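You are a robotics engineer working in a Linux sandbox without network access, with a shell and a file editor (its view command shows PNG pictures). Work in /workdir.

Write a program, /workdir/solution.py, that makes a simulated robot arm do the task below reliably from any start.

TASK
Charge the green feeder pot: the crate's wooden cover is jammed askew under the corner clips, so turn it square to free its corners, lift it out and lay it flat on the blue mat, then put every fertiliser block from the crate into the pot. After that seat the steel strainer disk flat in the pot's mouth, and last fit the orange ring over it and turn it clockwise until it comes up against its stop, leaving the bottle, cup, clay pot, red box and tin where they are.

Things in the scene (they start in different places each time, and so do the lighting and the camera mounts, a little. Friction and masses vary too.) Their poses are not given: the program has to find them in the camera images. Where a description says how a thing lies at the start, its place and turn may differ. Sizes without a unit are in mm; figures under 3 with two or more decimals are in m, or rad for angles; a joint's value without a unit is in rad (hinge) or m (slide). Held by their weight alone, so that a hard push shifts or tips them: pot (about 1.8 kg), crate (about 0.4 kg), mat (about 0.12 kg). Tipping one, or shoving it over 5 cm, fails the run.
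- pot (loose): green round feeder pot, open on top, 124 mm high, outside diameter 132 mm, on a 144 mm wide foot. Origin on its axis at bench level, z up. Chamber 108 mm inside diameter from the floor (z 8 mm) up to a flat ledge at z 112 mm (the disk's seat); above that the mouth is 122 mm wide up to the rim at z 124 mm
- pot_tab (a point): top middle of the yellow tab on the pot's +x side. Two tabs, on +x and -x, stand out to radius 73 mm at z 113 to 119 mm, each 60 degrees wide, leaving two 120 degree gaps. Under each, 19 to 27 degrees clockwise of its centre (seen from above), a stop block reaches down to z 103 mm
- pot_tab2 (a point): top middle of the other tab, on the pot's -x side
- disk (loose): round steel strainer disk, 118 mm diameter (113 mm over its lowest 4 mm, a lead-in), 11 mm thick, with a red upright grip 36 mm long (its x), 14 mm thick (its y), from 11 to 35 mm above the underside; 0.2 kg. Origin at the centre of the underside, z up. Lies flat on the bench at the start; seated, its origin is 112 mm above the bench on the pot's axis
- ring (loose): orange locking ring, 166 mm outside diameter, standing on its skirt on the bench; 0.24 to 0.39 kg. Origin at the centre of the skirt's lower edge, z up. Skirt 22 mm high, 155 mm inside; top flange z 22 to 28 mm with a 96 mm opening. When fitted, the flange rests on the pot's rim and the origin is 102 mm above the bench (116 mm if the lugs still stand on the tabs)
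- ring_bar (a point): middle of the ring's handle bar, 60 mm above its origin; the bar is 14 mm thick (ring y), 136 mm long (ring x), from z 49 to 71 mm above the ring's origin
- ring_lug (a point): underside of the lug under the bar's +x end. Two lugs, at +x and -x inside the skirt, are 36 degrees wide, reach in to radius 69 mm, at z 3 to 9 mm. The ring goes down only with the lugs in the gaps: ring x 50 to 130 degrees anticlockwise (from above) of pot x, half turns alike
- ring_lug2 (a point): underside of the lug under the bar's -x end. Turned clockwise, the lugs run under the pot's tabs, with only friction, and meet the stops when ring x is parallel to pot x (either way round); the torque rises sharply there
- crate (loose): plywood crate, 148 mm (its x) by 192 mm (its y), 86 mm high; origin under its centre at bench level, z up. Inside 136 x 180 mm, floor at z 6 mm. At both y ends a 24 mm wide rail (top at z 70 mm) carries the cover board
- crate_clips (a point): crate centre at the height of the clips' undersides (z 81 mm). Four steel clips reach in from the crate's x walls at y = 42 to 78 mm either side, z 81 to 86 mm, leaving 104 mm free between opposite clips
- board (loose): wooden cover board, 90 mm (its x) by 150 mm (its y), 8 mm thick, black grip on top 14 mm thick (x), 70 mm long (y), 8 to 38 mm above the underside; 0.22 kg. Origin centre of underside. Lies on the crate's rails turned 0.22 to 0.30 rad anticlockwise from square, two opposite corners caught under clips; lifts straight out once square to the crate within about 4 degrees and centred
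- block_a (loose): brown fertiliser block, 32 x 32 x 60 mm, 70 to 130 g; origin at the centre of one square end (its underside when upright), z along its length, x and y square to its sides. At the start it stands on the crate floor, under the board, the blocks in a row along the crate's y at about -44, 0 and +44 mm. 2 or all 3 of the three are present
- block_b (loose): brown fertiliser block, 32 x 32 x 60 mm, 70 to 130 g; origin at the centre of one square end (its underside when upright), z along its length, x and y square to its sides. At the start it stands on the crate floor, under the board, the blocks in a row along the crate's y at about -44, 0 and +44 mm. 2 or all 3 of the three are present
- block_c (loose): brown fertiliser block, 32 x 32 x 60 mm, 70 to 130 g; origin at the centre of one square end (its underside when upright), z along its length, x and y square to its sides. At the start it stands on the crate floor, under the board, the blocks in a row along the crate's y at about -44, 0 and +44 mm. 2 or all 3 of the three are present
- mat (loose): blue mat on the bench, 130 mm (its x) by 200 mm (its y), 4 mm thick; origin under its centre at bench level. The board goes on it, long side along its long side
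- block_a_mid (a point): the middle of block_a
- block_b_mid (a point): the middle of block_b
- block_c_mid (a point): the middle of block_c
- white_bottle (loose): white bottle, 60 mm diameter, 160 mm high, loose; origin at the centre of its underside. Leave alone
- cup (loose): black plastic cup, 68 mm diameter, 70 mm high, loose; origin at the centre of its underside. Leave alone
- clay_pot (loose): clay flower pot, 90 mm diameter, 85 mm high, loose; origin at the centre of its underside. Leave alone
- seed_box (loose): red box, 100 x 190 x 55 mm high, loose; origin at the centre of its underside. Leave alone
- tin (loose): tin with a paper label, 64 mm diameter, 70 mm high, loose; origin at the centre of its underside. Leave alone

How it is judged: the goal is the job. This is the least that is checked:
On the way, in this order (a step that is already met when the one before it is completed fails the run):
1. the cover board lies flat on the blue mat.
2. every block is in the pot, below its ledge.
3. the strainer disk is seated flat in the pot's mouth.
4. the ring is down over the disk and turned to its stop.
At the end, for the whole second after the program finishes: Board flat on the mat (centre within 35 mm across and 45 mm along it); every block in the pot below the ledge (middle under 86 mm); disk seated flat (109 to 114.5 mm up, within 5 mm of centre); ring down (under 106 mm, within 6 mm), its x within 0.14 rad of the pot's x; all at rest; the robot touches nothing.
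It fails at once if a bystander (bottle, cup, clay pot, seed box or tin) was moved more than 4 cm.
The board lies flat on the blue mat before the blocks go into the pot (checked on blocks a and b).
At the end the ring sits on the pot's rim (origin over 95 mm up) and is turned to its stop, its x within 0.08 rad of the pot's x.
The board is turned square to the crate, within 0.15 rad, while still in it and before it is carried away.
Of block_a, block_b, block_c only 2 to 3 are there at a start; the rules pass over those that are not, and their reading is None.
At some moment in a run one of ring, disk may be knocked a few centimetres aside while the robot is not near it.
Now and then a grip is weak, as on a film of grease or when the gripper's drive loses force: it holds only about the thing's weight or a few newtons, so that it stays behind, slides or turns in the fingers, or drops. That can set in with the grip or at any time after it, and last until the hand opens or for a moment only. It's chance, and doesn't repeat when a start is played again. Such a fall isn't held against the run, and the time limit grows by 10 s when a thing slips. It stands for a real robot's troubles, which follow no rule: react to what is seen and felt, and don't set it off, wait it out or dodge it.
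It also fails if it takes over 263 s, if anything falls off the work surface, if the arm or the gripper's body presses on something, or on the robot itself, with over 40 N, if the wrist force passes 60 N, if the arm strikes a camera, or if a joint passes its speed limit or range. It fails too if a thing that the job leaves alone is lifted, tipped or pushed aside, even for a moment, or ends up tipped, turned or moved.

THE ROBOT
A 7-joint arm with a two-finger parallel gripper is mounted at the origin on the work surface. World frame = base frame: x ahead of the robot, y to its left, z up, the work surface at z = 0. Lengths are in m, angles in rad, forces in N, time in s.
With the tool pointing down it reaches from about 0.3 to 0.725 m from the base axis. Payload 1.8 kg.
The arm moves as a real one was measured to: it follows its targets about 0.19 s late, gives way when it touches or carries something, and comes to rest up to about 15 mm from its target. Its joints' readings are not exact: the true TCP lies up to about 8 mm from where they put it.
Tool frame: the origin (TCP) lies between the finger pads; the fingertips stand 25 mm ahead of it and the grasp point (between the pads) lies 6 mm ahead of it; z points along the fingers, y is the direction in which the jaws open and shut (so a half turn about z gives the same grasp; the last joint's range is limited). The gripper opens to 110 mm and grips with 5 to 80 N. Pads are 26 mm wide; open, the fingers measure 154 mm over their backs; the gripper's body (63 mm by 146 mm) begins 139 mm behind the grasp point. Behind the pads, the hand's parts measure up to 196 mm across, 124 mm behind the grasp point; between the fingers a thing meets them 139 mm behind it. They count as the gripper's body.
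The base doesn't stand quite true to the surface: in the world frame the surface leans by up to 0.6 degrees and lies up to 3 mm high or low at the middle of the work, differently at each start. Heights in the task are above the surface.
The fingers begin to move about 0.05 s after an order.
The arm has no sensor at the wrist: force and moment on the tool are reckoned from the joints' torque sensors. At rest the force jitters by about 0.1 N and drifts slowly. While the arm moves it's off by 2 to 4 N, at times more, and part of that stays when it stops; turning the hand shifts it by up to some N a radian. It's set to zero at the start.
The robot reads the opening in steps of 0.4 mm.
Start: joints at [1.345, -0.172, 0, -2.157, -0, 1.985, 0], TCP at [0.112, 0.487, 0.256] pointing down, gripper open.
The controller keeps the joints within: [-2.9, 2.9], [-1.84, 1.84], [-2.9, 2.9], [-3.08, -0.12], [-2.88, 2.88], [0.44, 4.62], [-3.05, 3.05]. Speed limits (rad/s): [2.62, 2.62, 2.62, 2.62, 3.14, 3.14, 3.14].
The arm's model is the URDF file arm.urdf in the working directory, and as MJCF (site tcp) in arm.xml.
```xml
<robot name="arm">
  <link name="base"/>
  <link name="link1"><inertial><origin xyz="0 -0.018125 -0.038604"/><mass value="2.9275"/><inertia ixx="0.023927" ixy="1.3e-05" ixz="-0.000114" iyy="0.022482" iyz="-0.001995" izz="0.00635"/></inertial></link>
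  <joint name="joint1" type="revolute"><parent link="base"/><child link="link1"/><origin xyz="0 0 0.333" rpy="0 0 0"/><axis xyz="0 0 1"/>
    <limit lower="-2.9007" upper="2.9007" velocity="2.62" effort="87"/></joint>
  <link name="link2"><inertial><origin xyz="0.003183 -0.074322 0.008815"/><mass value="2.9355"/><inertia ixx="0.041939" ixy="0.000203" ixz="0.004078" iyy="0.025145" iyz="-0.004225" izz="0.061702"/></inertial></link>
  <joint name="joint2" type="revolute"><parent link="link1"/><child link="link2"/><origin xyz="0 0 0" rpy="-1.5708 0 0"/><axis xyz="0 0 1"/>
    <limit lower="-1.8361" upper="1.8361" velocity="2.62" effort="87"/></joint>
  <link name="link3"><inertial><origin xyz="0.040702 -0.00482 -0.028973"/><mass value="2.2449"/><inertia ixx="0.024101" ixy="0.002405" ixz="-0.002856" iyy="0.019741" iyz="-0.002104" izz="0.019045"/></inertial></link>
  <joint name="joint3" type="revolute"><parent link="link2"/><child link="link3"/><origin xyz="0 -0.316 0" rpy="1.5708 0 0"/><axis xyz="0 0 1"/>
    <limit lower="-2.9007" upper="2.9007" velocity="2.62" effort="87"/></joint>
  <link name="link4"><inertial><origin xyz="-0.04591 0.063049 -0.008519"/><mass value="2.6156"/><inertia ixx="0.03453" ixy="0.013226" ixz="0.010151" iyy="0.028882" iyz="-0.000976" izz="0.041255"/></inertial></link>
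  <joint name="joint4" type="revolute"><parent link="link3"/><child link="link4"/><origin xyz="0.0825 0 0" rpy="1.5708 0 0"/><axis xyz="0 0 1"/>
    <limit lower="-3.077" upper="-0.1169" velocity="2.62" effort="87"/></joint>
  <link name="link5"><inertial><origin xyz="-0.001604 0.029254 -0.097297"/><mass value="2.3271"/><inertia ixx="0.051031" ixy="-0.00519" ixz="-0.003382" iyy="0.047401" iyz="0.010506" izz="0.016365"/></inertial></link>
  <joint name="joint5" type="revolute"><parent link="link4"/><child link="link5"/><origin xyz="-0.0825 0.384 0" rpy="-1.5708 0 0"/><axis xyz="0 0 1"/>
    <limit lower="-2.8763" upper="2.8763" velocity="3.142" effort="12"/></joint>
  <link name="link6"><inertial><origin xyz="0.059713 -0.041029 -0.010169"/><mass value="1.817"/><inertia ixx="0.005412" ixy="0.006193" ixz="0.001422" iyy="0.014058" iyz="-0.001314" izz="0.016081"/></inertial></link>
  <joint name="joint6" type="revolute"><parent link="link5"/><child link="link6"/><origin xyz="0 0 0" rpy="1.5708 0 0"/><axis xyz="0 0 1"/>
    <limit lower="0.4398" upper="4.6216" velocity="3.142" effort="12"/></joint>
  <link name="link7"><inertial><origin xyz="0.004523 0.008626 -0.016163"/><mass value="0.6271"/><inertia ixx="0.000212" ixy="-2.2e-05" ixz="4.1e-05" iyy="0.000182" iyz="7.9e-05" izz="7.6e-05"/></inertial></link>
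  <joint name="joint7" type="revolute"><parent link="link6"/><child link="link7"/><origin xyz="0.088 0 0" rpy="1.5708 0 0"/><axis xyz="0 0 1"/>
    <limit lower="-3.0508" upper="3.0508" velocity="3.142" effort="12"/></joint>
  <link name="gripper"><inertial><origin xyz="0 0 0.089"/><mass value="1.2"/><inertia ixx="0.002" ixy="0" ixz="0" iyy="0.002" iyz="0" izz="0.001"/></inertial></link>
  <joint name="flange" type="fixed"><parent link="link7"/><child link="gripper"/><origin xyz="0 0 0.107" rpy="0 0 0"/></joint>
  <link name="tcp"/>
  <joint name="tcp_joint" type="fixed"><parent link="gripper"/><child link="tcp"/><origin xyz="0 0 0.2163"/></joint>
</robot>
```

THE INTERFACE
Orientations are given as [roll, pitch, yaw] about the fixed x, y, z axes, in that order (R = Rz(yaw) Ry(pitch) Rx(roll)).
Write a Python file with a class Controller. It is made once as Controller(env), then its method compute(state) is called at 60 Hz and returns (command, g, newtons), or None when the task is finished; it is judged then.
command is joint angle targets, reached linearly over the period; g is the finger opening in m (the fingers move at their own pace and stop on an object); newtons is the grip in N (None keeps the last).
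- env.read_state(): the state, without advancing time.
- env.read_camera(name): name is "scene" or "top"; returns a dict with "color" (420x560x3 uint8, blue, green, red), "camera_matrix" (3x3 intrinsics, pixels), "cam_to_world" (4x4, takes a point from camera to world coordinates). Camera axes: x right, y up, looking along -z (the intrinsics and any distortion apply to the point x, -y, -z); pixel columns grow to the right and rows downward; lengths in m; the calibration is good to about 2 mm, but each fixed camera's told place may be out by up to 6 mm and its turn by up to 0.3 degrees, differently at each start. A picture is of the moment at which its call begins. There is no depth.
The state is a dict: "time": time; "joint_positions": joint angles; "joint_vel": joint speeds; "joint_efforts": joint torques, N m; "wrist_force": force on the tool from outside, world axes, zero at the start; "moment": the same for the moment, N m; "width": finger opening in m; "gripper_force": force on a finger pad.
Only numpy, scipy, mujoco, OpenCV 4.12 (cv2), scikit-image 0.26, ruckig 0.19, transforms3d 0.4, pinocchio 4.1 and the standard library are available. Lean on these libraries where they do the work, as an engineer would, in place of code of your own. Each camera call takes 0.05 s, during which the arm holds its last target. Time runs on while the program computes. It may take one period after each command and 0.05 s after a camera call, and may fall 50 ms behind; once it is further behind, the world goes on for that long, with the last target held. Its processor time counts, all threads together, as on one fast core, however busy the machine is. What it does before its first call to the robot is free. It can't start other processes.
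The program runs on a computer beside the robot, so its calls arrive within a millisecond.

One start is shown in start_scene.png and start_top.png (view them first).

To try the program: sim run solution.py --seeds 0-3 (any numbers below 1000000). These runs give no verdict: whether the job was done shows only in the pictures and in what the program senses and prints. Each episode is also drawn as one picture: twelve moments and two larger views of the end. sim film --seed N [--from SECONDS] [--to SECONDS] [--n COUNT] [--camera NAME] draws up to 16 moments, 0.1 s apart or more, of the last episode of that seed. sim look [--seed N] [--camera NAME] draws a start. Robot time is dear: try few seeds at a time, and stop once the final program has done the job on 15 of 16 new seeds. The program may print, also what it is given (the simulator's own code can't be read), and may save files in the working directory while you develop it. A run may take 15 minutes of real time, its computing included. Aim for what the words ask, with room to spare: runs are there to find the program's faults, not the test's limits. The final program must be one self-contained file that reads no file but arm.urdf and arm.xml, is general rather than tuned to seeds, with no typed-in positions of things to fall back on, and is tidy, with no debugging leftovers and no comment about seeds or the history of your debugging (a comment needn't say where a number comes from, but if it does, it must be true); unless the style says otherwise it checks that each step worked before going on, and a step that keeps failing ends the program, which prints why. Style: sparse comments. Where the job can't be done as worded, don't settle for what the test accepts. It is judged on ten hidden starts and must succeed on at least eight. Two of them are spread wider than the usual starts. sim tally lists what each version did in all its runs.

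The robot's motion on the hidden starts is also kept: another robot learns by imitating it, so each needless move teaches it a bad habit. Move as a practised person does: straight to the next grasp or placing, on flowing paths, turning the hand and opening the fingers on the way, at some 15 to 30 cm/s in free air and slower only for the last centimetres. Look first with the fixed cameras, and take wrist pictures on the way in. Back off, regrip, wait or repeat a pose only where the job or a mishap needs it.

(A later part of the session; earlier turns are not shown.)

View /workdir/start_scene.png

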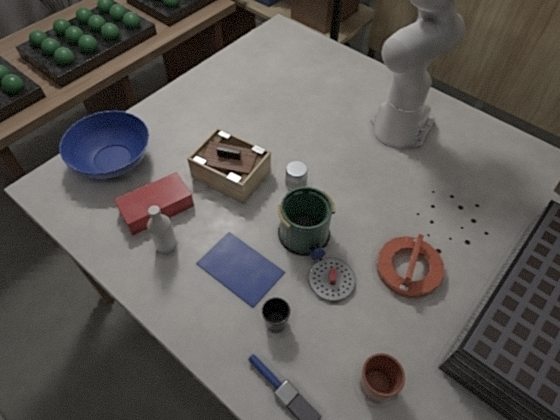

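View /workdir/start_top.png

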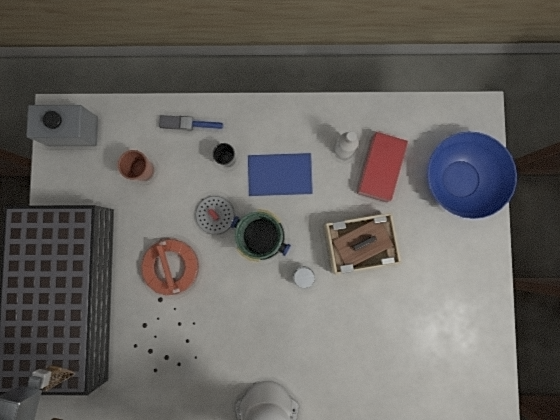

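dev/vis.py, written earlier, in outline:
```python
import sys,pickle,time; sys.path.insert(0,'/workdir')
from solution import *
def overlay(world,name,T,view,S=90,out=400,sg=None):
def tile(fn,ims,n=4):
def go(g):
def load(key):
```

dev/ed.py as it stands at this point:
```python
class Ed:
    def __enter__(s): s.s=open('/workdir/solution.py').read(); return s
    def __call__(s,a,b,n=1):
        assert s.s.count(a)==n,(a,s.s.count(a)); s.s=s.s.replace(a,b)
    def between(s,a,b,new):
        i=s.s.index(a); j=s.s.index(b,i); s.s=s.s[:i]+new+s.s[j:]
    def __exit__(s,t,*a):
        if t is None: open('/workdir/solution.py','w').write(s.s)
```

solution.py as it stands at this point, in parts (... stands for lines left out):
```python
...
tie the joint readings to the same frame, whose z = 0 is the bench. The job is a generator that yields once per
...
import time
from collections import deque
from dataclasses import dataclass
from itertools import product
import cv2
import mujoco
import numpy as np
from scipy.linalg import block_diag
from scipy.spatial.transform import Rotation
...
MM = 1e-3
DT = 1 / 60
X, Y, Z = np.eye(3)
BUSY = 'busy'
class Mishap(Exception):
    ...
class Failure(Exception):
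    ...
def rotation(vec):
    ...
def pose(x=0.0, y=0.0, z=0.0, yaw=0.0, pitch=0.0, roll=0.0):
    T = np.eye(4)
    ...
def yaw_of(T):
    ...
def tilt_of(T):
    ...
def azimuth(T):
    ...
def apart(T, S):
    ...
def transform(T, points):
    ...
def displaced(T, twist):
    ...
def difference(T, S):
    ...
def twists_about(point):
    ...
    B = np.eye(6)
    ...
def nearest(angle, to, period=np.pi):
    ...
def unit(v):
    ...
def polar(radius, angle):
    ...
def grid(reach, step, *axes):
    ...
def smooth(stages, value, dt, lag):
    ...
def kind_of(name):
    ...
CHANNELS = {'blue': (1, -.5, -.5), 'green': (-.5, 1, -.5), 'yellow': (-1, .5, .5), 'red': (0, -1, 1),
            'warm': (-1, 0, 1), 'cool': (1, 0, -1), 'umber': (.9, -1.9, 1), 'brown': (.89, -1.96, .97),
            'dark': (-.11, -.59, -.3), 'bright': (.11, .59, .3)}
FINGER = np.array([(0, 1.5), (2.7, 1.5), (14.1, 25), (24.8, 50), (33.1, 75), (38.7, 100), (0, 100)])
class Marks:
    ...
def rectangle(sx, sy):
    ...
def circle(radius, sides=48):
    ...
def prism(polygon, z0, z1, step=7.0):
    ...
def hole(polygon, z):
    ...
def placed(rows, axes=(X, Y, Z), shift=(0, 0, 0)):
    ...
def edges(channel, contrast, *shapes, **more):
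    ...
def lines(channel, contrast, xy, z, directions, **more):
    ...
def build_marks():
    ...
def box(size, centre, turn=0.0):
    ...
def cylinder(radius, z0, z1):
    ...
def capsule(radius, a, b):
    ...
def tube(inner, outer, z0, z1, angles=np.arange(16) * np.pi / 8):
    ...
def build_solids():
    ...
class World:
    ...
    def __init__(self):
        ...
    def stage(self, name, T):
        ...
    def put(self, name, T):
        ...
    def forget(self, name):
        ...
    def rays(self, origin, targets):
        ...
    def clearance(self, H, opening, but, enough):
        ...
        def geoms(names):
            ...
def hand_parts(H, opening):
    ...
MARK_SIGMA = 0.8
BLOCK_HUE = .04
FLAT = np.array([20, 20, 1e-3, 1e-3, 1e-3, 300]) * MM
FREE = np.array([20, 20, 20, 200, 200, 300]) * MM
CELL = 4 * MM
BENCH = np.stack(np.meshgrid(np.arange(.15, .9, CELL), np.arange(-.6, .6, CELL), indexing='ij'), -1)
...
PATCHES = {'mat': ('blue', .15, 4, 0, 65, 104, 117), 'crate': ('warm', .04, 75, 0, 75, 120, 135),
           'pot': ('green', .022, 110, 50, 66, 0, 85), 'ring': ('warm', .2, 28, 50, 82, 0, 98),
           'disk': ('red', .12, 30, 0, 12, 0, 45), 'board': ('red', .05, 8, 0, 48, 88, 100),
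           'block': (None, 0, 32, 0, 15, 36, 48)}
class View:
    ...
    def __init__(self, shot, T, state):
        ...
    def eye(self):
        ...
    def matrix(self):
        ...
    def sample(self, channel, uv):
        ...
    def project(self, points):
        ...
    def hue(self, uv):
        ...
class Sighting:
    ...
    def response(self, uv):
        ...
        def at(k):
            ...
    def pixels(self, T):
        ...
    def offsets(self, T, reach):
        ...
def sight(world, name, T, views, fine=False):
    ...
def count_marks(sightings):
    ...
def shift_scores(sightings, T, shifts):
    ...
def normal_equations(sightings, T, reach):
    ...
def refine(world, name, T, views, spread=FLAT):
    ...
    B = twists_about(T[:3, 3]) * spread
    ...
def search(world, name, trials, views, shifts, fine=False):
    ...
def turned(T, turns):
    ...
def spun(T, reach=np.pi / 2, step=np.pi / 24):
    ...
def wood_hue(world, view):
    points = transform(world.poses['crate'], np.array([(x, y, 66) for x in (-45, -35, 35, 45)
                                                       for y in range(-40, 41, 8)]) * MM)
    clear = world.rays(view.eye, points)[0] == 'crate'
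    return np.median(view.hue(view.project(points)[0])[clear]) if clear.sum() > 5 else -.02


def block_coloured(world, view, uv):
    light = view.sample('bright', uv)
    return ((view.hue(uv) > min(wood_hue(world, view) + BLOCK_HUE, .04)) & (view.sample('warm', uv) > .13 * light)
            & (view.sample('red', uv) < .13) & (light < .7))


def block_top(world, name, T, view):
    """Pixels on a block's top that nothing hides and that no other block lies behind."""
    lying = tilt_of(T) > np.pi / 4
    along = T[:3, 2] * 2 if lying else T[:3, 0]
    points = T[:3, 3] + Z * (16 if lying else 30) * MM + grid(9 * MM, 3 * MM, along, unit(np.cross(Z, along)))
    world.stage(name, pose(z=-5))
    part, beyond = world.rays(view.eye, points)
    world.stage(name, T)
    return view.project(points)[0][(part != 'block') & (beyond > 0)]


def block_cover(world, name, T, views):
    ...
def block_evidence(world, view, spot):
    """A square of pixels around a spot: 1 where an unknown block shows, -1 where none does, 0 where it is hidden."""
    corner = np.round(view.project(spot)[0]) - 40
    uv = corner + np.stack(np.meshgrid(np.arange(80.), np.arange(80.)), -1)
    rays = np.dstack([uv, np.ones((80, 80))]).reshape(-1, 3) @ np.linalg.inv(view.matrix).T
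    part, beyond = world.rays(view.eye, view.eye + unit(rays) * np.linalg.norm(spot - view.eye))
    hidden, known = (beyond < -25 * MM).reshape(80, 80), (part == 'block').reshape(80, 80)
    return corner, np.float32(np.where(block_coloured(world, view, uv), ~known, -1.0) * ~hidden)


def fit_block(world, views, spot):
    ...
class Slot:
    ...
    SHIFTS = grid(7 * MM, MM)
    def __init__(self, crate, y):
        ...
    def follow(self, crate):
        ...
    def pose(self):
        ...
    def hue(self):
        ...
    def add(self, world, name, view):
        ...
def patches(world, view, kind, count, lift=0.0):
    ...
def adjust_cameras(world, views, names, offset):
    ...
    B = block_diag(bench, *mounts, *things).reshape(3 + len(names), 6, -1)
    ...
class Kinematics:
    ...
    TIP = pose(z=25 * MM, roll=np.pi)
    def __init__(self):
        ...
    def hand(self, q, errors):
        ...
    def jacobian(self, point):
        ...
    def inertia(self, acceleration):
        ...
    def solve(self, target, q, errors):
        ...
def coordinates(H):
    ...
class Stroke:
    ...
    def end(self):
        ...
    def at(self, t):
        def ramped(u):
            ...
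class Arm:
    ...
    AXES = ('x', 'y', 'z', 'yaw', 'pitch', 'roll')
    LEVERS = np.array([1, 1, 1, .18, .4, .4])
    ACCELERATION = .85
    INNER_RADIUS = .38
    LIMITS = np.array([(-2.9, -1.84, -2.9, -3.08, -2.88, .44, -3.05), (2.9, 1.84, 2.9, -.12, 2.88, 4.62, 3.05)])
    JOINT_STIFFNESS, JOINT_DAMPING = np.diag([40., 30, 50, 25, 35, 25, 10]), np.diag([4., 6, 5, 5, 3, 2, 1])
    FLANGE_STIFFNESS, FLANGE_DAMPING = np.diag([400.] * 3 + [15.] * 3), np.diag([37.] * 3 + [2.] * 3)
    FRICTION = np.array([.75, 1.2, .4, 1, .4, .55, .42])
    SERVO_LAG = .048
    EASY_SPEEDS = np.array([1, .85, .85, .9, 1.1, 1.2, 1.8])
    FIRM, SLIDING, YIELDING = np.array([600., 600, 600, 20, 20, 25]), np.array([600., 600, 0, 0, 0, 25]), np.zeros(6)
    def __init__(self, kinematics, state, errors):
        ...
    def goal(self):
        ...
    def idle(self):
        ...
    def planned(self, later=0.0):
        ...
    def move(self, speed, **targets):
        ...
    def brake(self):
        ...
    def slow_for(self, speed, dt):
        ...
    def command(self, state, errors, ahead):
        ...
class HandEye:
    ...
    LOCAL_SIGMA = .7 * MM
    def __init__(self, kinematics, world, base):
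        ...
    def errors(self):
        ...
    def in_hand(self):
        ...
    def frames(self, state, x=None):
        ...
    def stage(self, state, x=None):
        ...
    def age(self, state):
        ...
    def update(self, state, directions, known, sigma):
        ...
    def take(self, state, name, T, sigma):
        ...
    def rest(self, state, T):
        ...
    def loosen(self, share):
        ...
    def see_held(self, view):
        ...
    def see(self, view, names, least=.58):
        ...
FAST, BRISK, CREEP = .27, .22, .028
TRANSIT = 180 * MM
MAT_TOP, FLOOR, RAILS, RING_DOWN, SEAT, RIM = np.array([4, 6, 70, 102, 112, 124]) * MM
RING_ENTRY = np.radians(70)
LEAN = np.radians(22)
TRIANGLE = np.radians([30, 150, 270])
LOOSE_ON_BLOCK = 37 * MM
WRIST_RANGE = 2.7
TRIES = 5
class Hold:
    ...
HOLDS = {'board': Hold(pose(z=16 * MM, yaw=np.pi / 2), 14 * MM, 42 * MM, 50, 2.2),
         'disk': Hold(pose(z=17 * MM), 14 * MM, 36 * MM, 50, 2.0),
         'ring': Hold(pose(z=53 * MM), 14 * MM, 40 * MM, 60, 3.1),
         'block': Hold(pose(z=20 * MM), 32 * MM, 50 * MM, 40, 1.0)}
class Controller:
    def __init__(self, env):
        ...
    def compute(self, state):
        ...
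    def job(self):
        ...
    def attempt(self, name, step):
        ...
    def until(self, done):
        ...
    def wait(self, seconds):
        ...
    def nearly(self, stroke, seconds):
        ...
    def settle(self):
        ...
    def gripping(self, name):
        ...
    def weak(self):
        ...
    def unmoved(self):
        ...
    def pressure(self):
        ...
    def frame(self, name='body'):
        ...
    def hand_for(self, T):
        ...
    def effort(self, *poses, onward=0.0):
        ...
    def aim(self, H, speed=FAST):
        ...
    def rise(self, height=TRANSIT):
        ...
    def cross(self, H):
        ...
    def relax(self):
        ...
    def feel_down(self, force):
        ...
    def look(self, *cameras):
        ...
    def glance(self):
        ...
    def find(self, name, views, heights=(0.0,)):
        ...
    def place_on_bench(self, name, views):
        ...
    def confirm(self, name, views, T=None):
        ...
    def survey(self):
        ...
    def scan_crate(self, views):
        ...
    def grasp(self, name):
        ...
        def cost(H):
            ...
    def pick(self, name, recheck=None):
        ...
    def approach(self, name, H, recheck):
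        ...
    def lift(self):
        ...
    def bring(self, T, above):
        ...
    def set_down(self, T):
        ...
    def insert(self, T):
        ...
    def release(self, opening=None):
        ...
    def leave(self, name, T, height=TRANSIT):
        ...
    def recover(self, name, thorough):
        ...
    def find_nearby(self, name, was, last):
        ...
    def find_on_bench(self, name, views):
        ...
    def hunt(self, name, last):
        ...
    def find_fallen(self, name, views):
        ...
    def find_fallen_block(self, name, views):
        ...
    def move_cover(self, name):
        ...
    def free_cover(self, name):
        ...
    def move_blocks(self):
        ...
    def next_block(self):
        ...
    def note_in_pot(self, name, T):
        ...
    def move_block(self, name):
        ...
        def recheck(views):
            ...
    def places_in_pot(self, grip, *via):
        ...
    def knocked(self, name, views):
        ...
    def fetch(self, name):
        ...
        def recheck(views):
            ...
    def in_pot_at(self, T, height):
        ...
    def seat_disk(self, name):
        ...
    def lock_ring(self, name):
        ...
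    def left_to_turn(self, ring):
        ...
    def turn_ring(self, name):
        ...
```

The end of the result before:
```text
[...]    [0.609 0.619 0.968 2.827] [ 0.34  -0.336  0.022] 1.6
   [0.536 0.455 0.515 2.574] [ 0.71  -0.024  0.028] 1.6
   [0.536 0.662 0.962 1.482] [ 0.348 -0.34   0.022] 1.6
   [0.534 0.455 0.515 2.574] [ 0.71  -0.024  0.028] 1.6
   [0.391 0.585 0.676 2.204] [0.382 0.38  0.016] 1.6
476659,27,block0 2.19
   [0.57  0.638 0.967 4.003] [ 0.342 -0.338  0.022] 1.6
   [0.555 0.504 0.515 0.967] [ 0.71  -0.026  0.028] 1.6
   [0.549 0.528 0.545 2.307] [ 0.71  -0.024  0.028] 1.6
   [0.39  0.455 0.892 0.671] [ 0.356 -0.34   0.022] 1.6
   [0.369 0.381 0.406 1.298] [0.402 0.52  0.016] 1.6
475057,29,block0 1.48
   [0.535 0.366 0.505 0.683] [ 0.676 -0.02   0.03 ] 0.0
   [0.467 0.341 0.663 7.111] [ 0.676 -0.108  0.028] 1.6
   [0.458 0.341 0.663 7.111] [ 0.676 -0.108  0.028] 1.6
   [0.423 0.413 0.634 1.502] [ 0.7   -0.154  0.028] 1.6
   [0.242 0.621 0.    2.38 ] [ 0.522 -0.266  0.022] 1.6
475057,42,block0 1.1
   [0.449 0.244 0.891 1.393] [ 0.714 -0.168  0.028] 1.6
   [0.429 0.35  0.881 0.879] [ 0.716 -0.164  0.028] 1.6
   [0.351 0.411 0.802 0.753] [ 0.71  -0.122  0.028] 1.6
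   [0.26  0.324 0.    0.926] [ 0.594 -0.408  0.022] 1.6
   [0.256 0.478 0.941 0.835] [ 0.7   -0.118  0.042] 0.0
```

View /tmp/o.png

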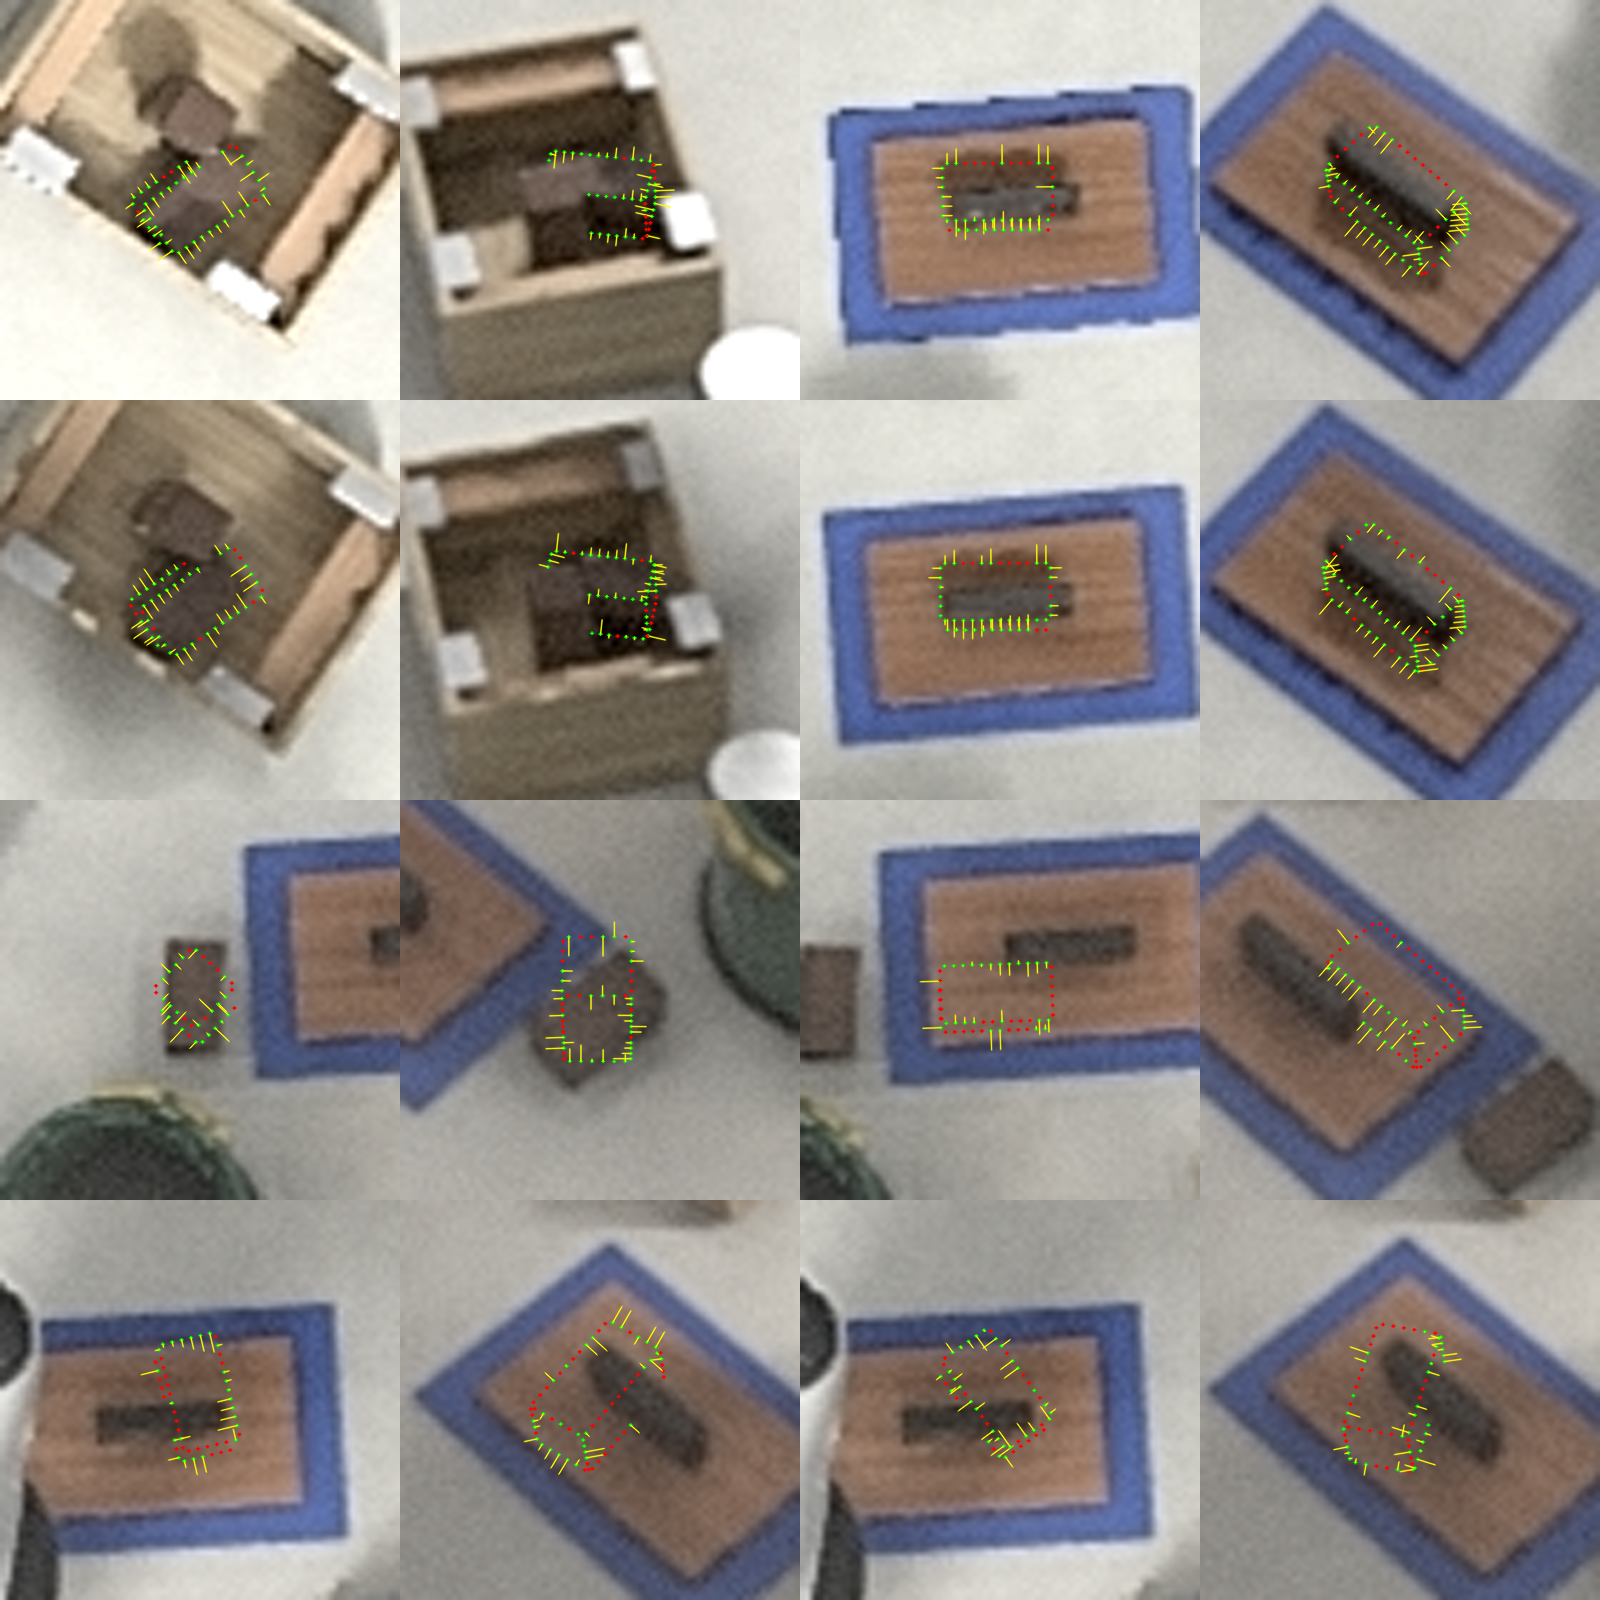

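```bash
cd /workdir && cat > dev/fc.py <<'E'
from vis import *
ims=[]
for a in sys.argv[1:]:
  key,t,name=a.split(','); t=float(t)
  R=load(key); i=[i for i,v in enumerate(R['V']) if t<=v['state']['time'] and v['cam']=='top'][0]; V=R['V'][i:i+2]
  w=World(); e=restore(w,V[1])
  for vw in [v['view'] for v in V]:
    u=vw.project((w.poses['mat']+w.poses['crate'])[:3,3]/2)[0]; g=np.stack(np.meshgrid(np.linspace(-110,110,400)+u[0],np.linspace(-110,110,400)+u[1]),-1); L=vw.sample('bright',g); G=lambda x:np.dstack([np.uint8(np.clip(x,0,255))]*3)
    print(wood_hue(w,vw))
    ims+=[cv2.convertScaleAbs(cv2.remap(vw.raw,g.astype(np.float32),None,cv2.INTER_CUBIC),alpha=1.3),G(block_coloured(w,vw,g)*255),G(128+vw.hue(g)*1000),G(vw.sample('warm',g)/(L+.02)*400),G(vw.sample('red',g)/(L+.02)*800)]
tile('/tmp/o.png',ims,5)
E
python dev/fc.py 476659,27,block0 475057,29,block0
```

View /tmp/o.png

```text
-0.008769926
-0.024308745
-0.017081134
-0.0077371737
```

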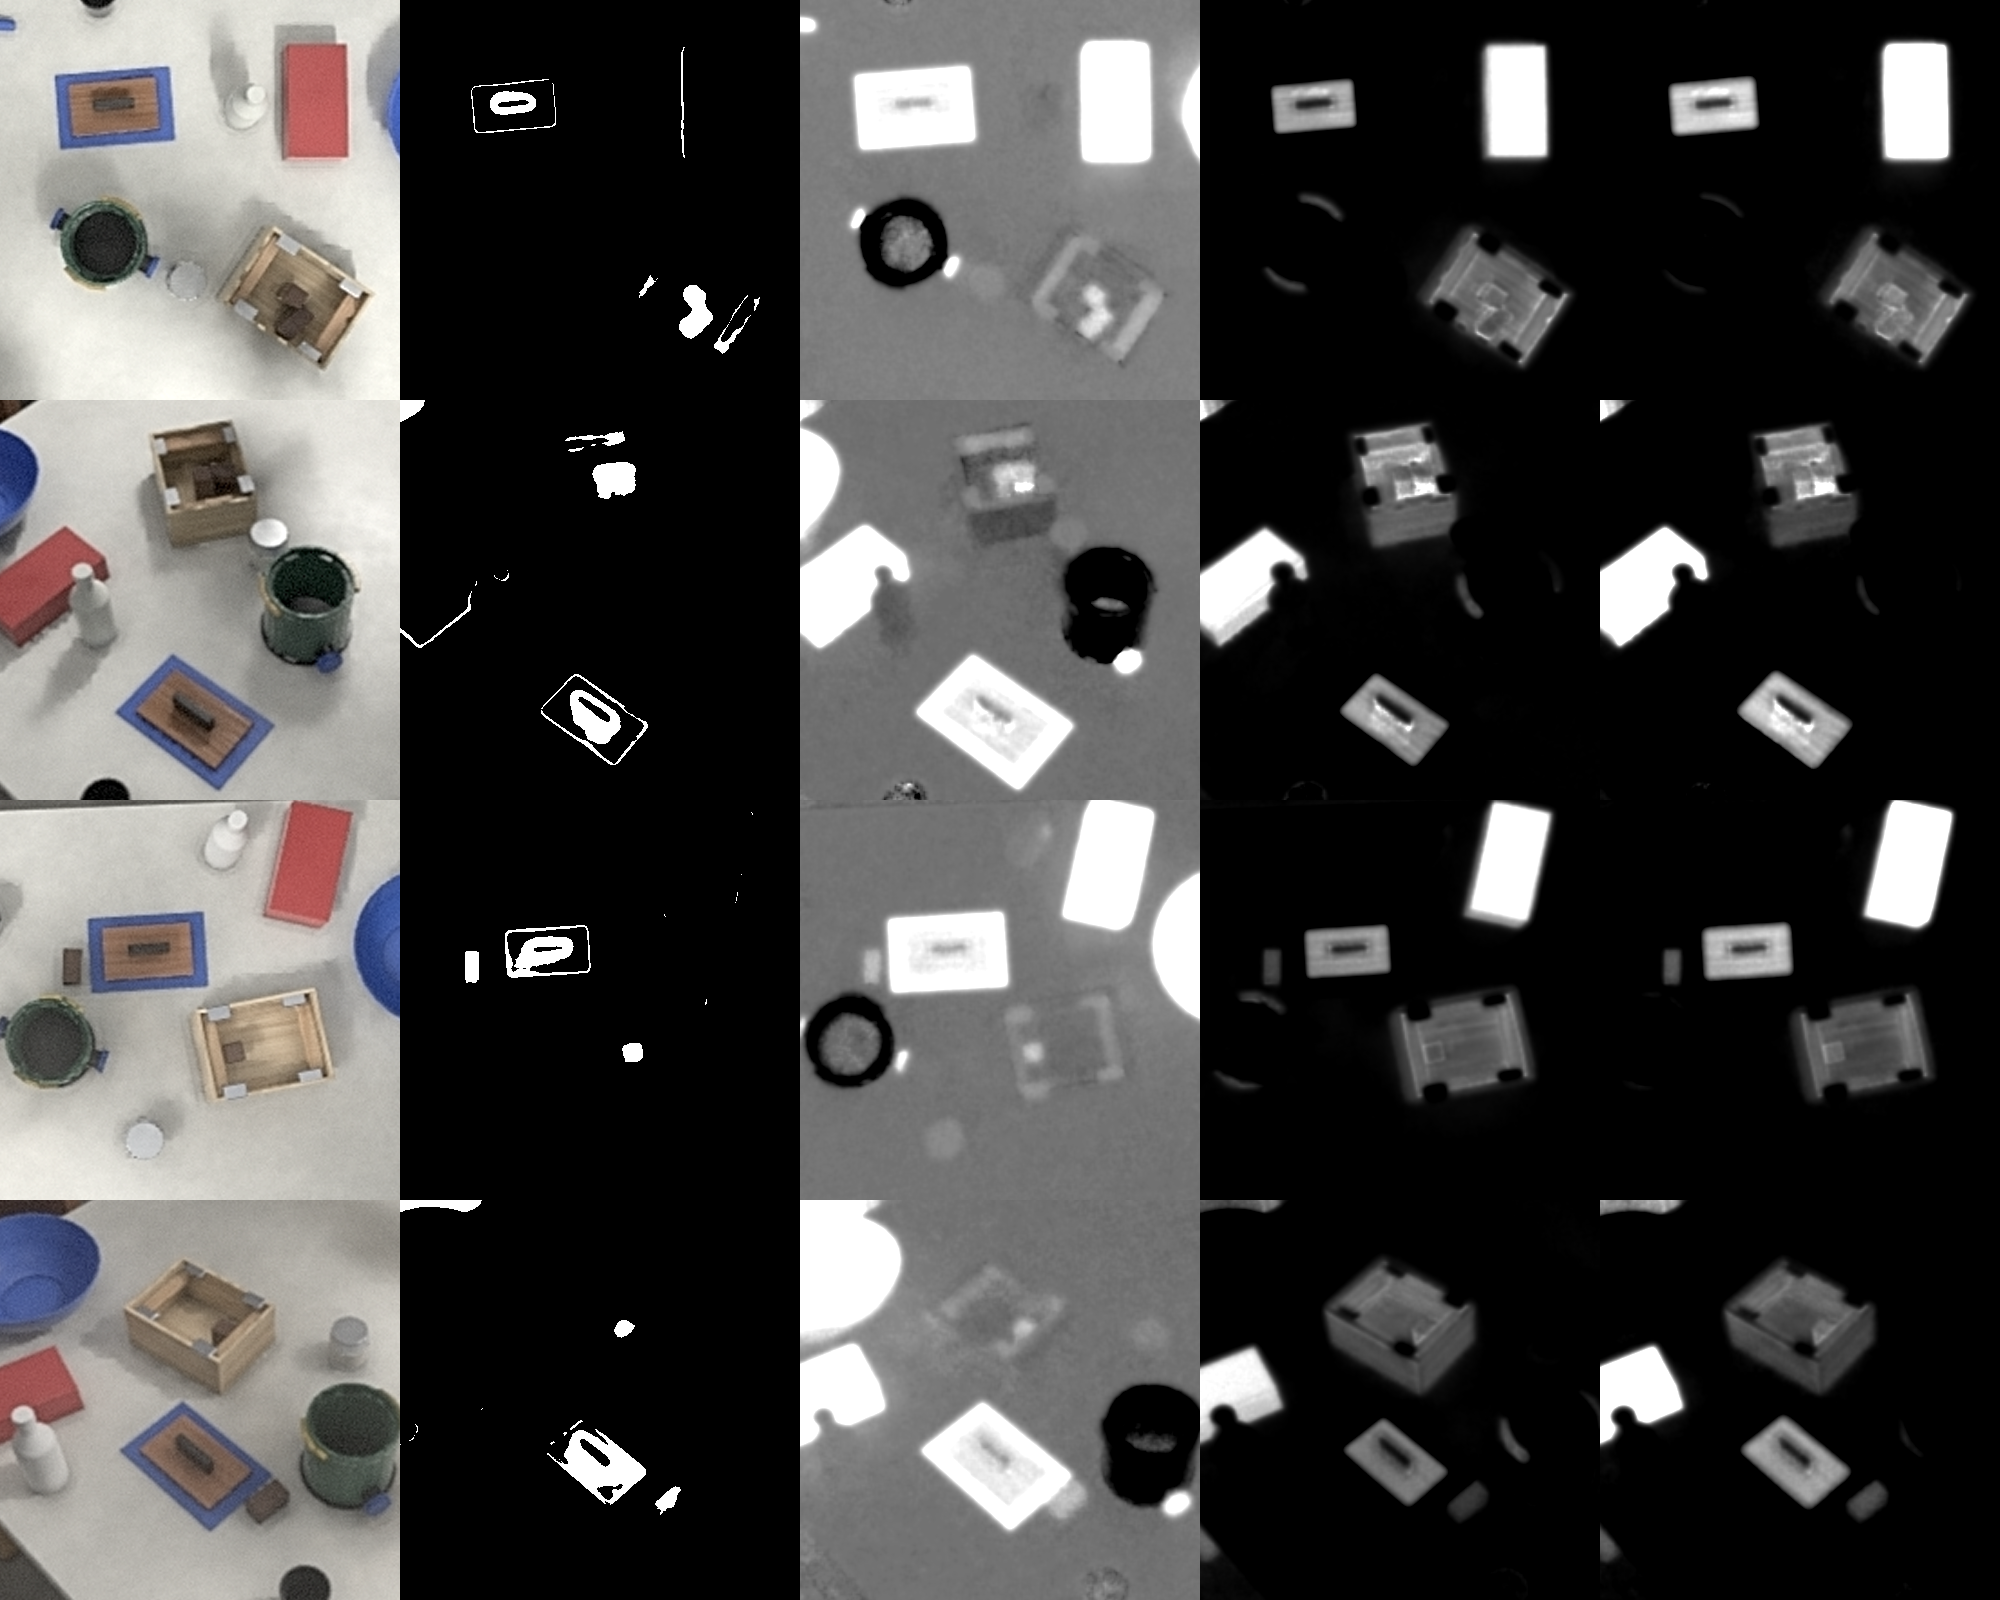

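```bash
cd /workdir && python - <<'E'
import sys; sys.path.insert(0,'dev')
from ed import Ed
with Ed() as r:
    r.between("def block_coloured","def block_top",'''def block_coloured(world, view, uv):
    light, red = view.sample('bright', uv), view.sample('red', uv)
    reddish = view.hue(uv) > min(wood_hue(world, view) + BLOCK_HUE, .03)
    return reddish & (red > .035 * light) & (red < .1) & (light < .75)


''')
    r("""    hidden, known = (beyond < -25 * MM).reshape(80, 80), (part == 'block').reshape(80, 80)
    return corner, np.float32(np.where(block_coloured(world, view, uv), ~known, -1.0) * ~hidden)""","""    part, hidden = part.reshape(80, 80), (beyond < -25 * MM).reshape(80, 80)
    known = (part == 'block') | (cv2.dilate(np.uint8(part == 'handle'), np.ones((7, 7))) > 0)
    return corner, np.float32(np.where(block_coloured(world, view, uv), ~known, -1.0) * ~hidden)""")
E
python dev/fb.py 476659,23.4,block0 476659,27,block0 475057,29,block0  475057,42,block0 474578,20,block0 474609,20,block0 449272,20,block0 493318,19,block0
```

View /tmp/o.png

```text
476659,23.4,block0 1.77
   [0.609 0.619 0.968 2.827] [ 0.34  -0.336  0.022] 1.6
   [0.467 0.653 0.931 2.175] [ 0.352 -0.34   0.022] 1.6
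   [0.422 0.422 0.505 2.184] [0.416 0.52  0.016] 1.6
   [0.392 0.468 0.475 3.107] [0.502 0.598 0.016] 1.6
   [0.389 0.424 0.495 2.566] [0.366 0.522 0.016] 1.6
476659,27,block0 1.69
   [0.575 0.653 0.966 3.201] [ 0.342 -0.336  0.022] 1.6
   [0.433 0.518 0.505 1.84 ] [0.506 0.598 0.016] 1.6
   [0.423 0.403 0.614 1.477] [0.406 0.512 0.016] 1.6
   [0.423 0.547 0.485 2.681] [0.456 0.598 0.016] 1.6
   [0.42  0.422 0.584 2.168] [0.366 0.518 0.016] 1.6
475057,29,block0 2.02
   [0.66  0.495 0.733 2.912] [ 0.68  -0.018  0.03 ] 0.0
   [0.409 0.558 0.277 2.726] [0.514 0.606 0.016] 1.6
   [0.407 0.543 0.277 3.276] [0.464 0.606 0.016] 1.6
   [0.39  0.594 0.277 2.385] [0.416 0.606 0.016] 1.6
   [0.384 0.554 0.267 2.073] [0.564 0.606 0.016] 1.6
475057,42,block0 2.25
   [0.387 0.574 0.267 2.997] [0.464 0.606 0.016] 1.6
   [0.361 0.587 0.277 2.588] [0.416 0.606 0.016] 1.6
   [0.352 0.589 0.267 2.988] [0.368 0.606 0.016] 1.6
   [0.351 0.601 0.208 0.374] [0.514 0.602 0.016] 1.6
   [0.349 0.669 0.228 2.977] [0.318 0.606 0.016] 1.6
474578,20,block0 1.9
   [0.335 0.51  0.307 1.705] [0.172 0.594 0.016] 1.6
   [0.315 0.496 0.208 2.966] [0.268 0.594 0.016] 1.6
   [0.315 0.692 0.287 3.446] [0.514 0.594 0.016] 1.6
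   [0.293 0.487 0.267 3.384] [0.218 0.594 0.016] 1.6
   [0.291 0.473 0.168 2.273] [0.47  0.594 0.016] 1.6
474609,20,block0 2.66
   [0.476 0.44  0.693 3.938] [ 0.698 -0.108  0.028] 1.6
   [0.419 0.483 0.485 3.577] [0.38  0.518 0.016] 1.6
   [0.417 0.435 0.485 4.434] [0.358 0.516 0.016] 1.6
   [0.404 0.446 0.713 3.473] [ 0.682 -0.094  0.028] 1.6
   [0.349 0.645 0.376 1.656] [0.512 0.598 0.016] 1.6
449272,20,block0 2.73
   [0.464 0.535 0.644 2.319] [ 0.654 -0.28   0.016] 1.6
   [0.433 0.63  0.465 2.46 ] [0.266 0.598 0.016] 1.6
   [0.372 0.653 0.416 1.777] [0.212 0.598 0.016] 1.6
   [0.362 0.616 0.535 2.315] [0.462 0.588 0.03 ] 0.0
   [0.362 0.546 0.653 2.235] [0.314 0.586 0.03 ] 0.0
493318,19,block0 2.56
   [0.302 0.453 0.891 1.664] [ 0.61  -0.188  0.028] 1.6
   [0.276 0.4   0.    0.151] [ 0.48  -0.462  0.036] 0.0
   [0.233 0.562 0.    2.038] [ 0.376 -0.486  0.022] 1.6
   [0.227 0.    0.    0.   ] [ 0.362 -0.314  0.022] 1.6
   [0.203 0.417 0.    3.195] [ 0.448 -0.308  0.022] 1.6
```

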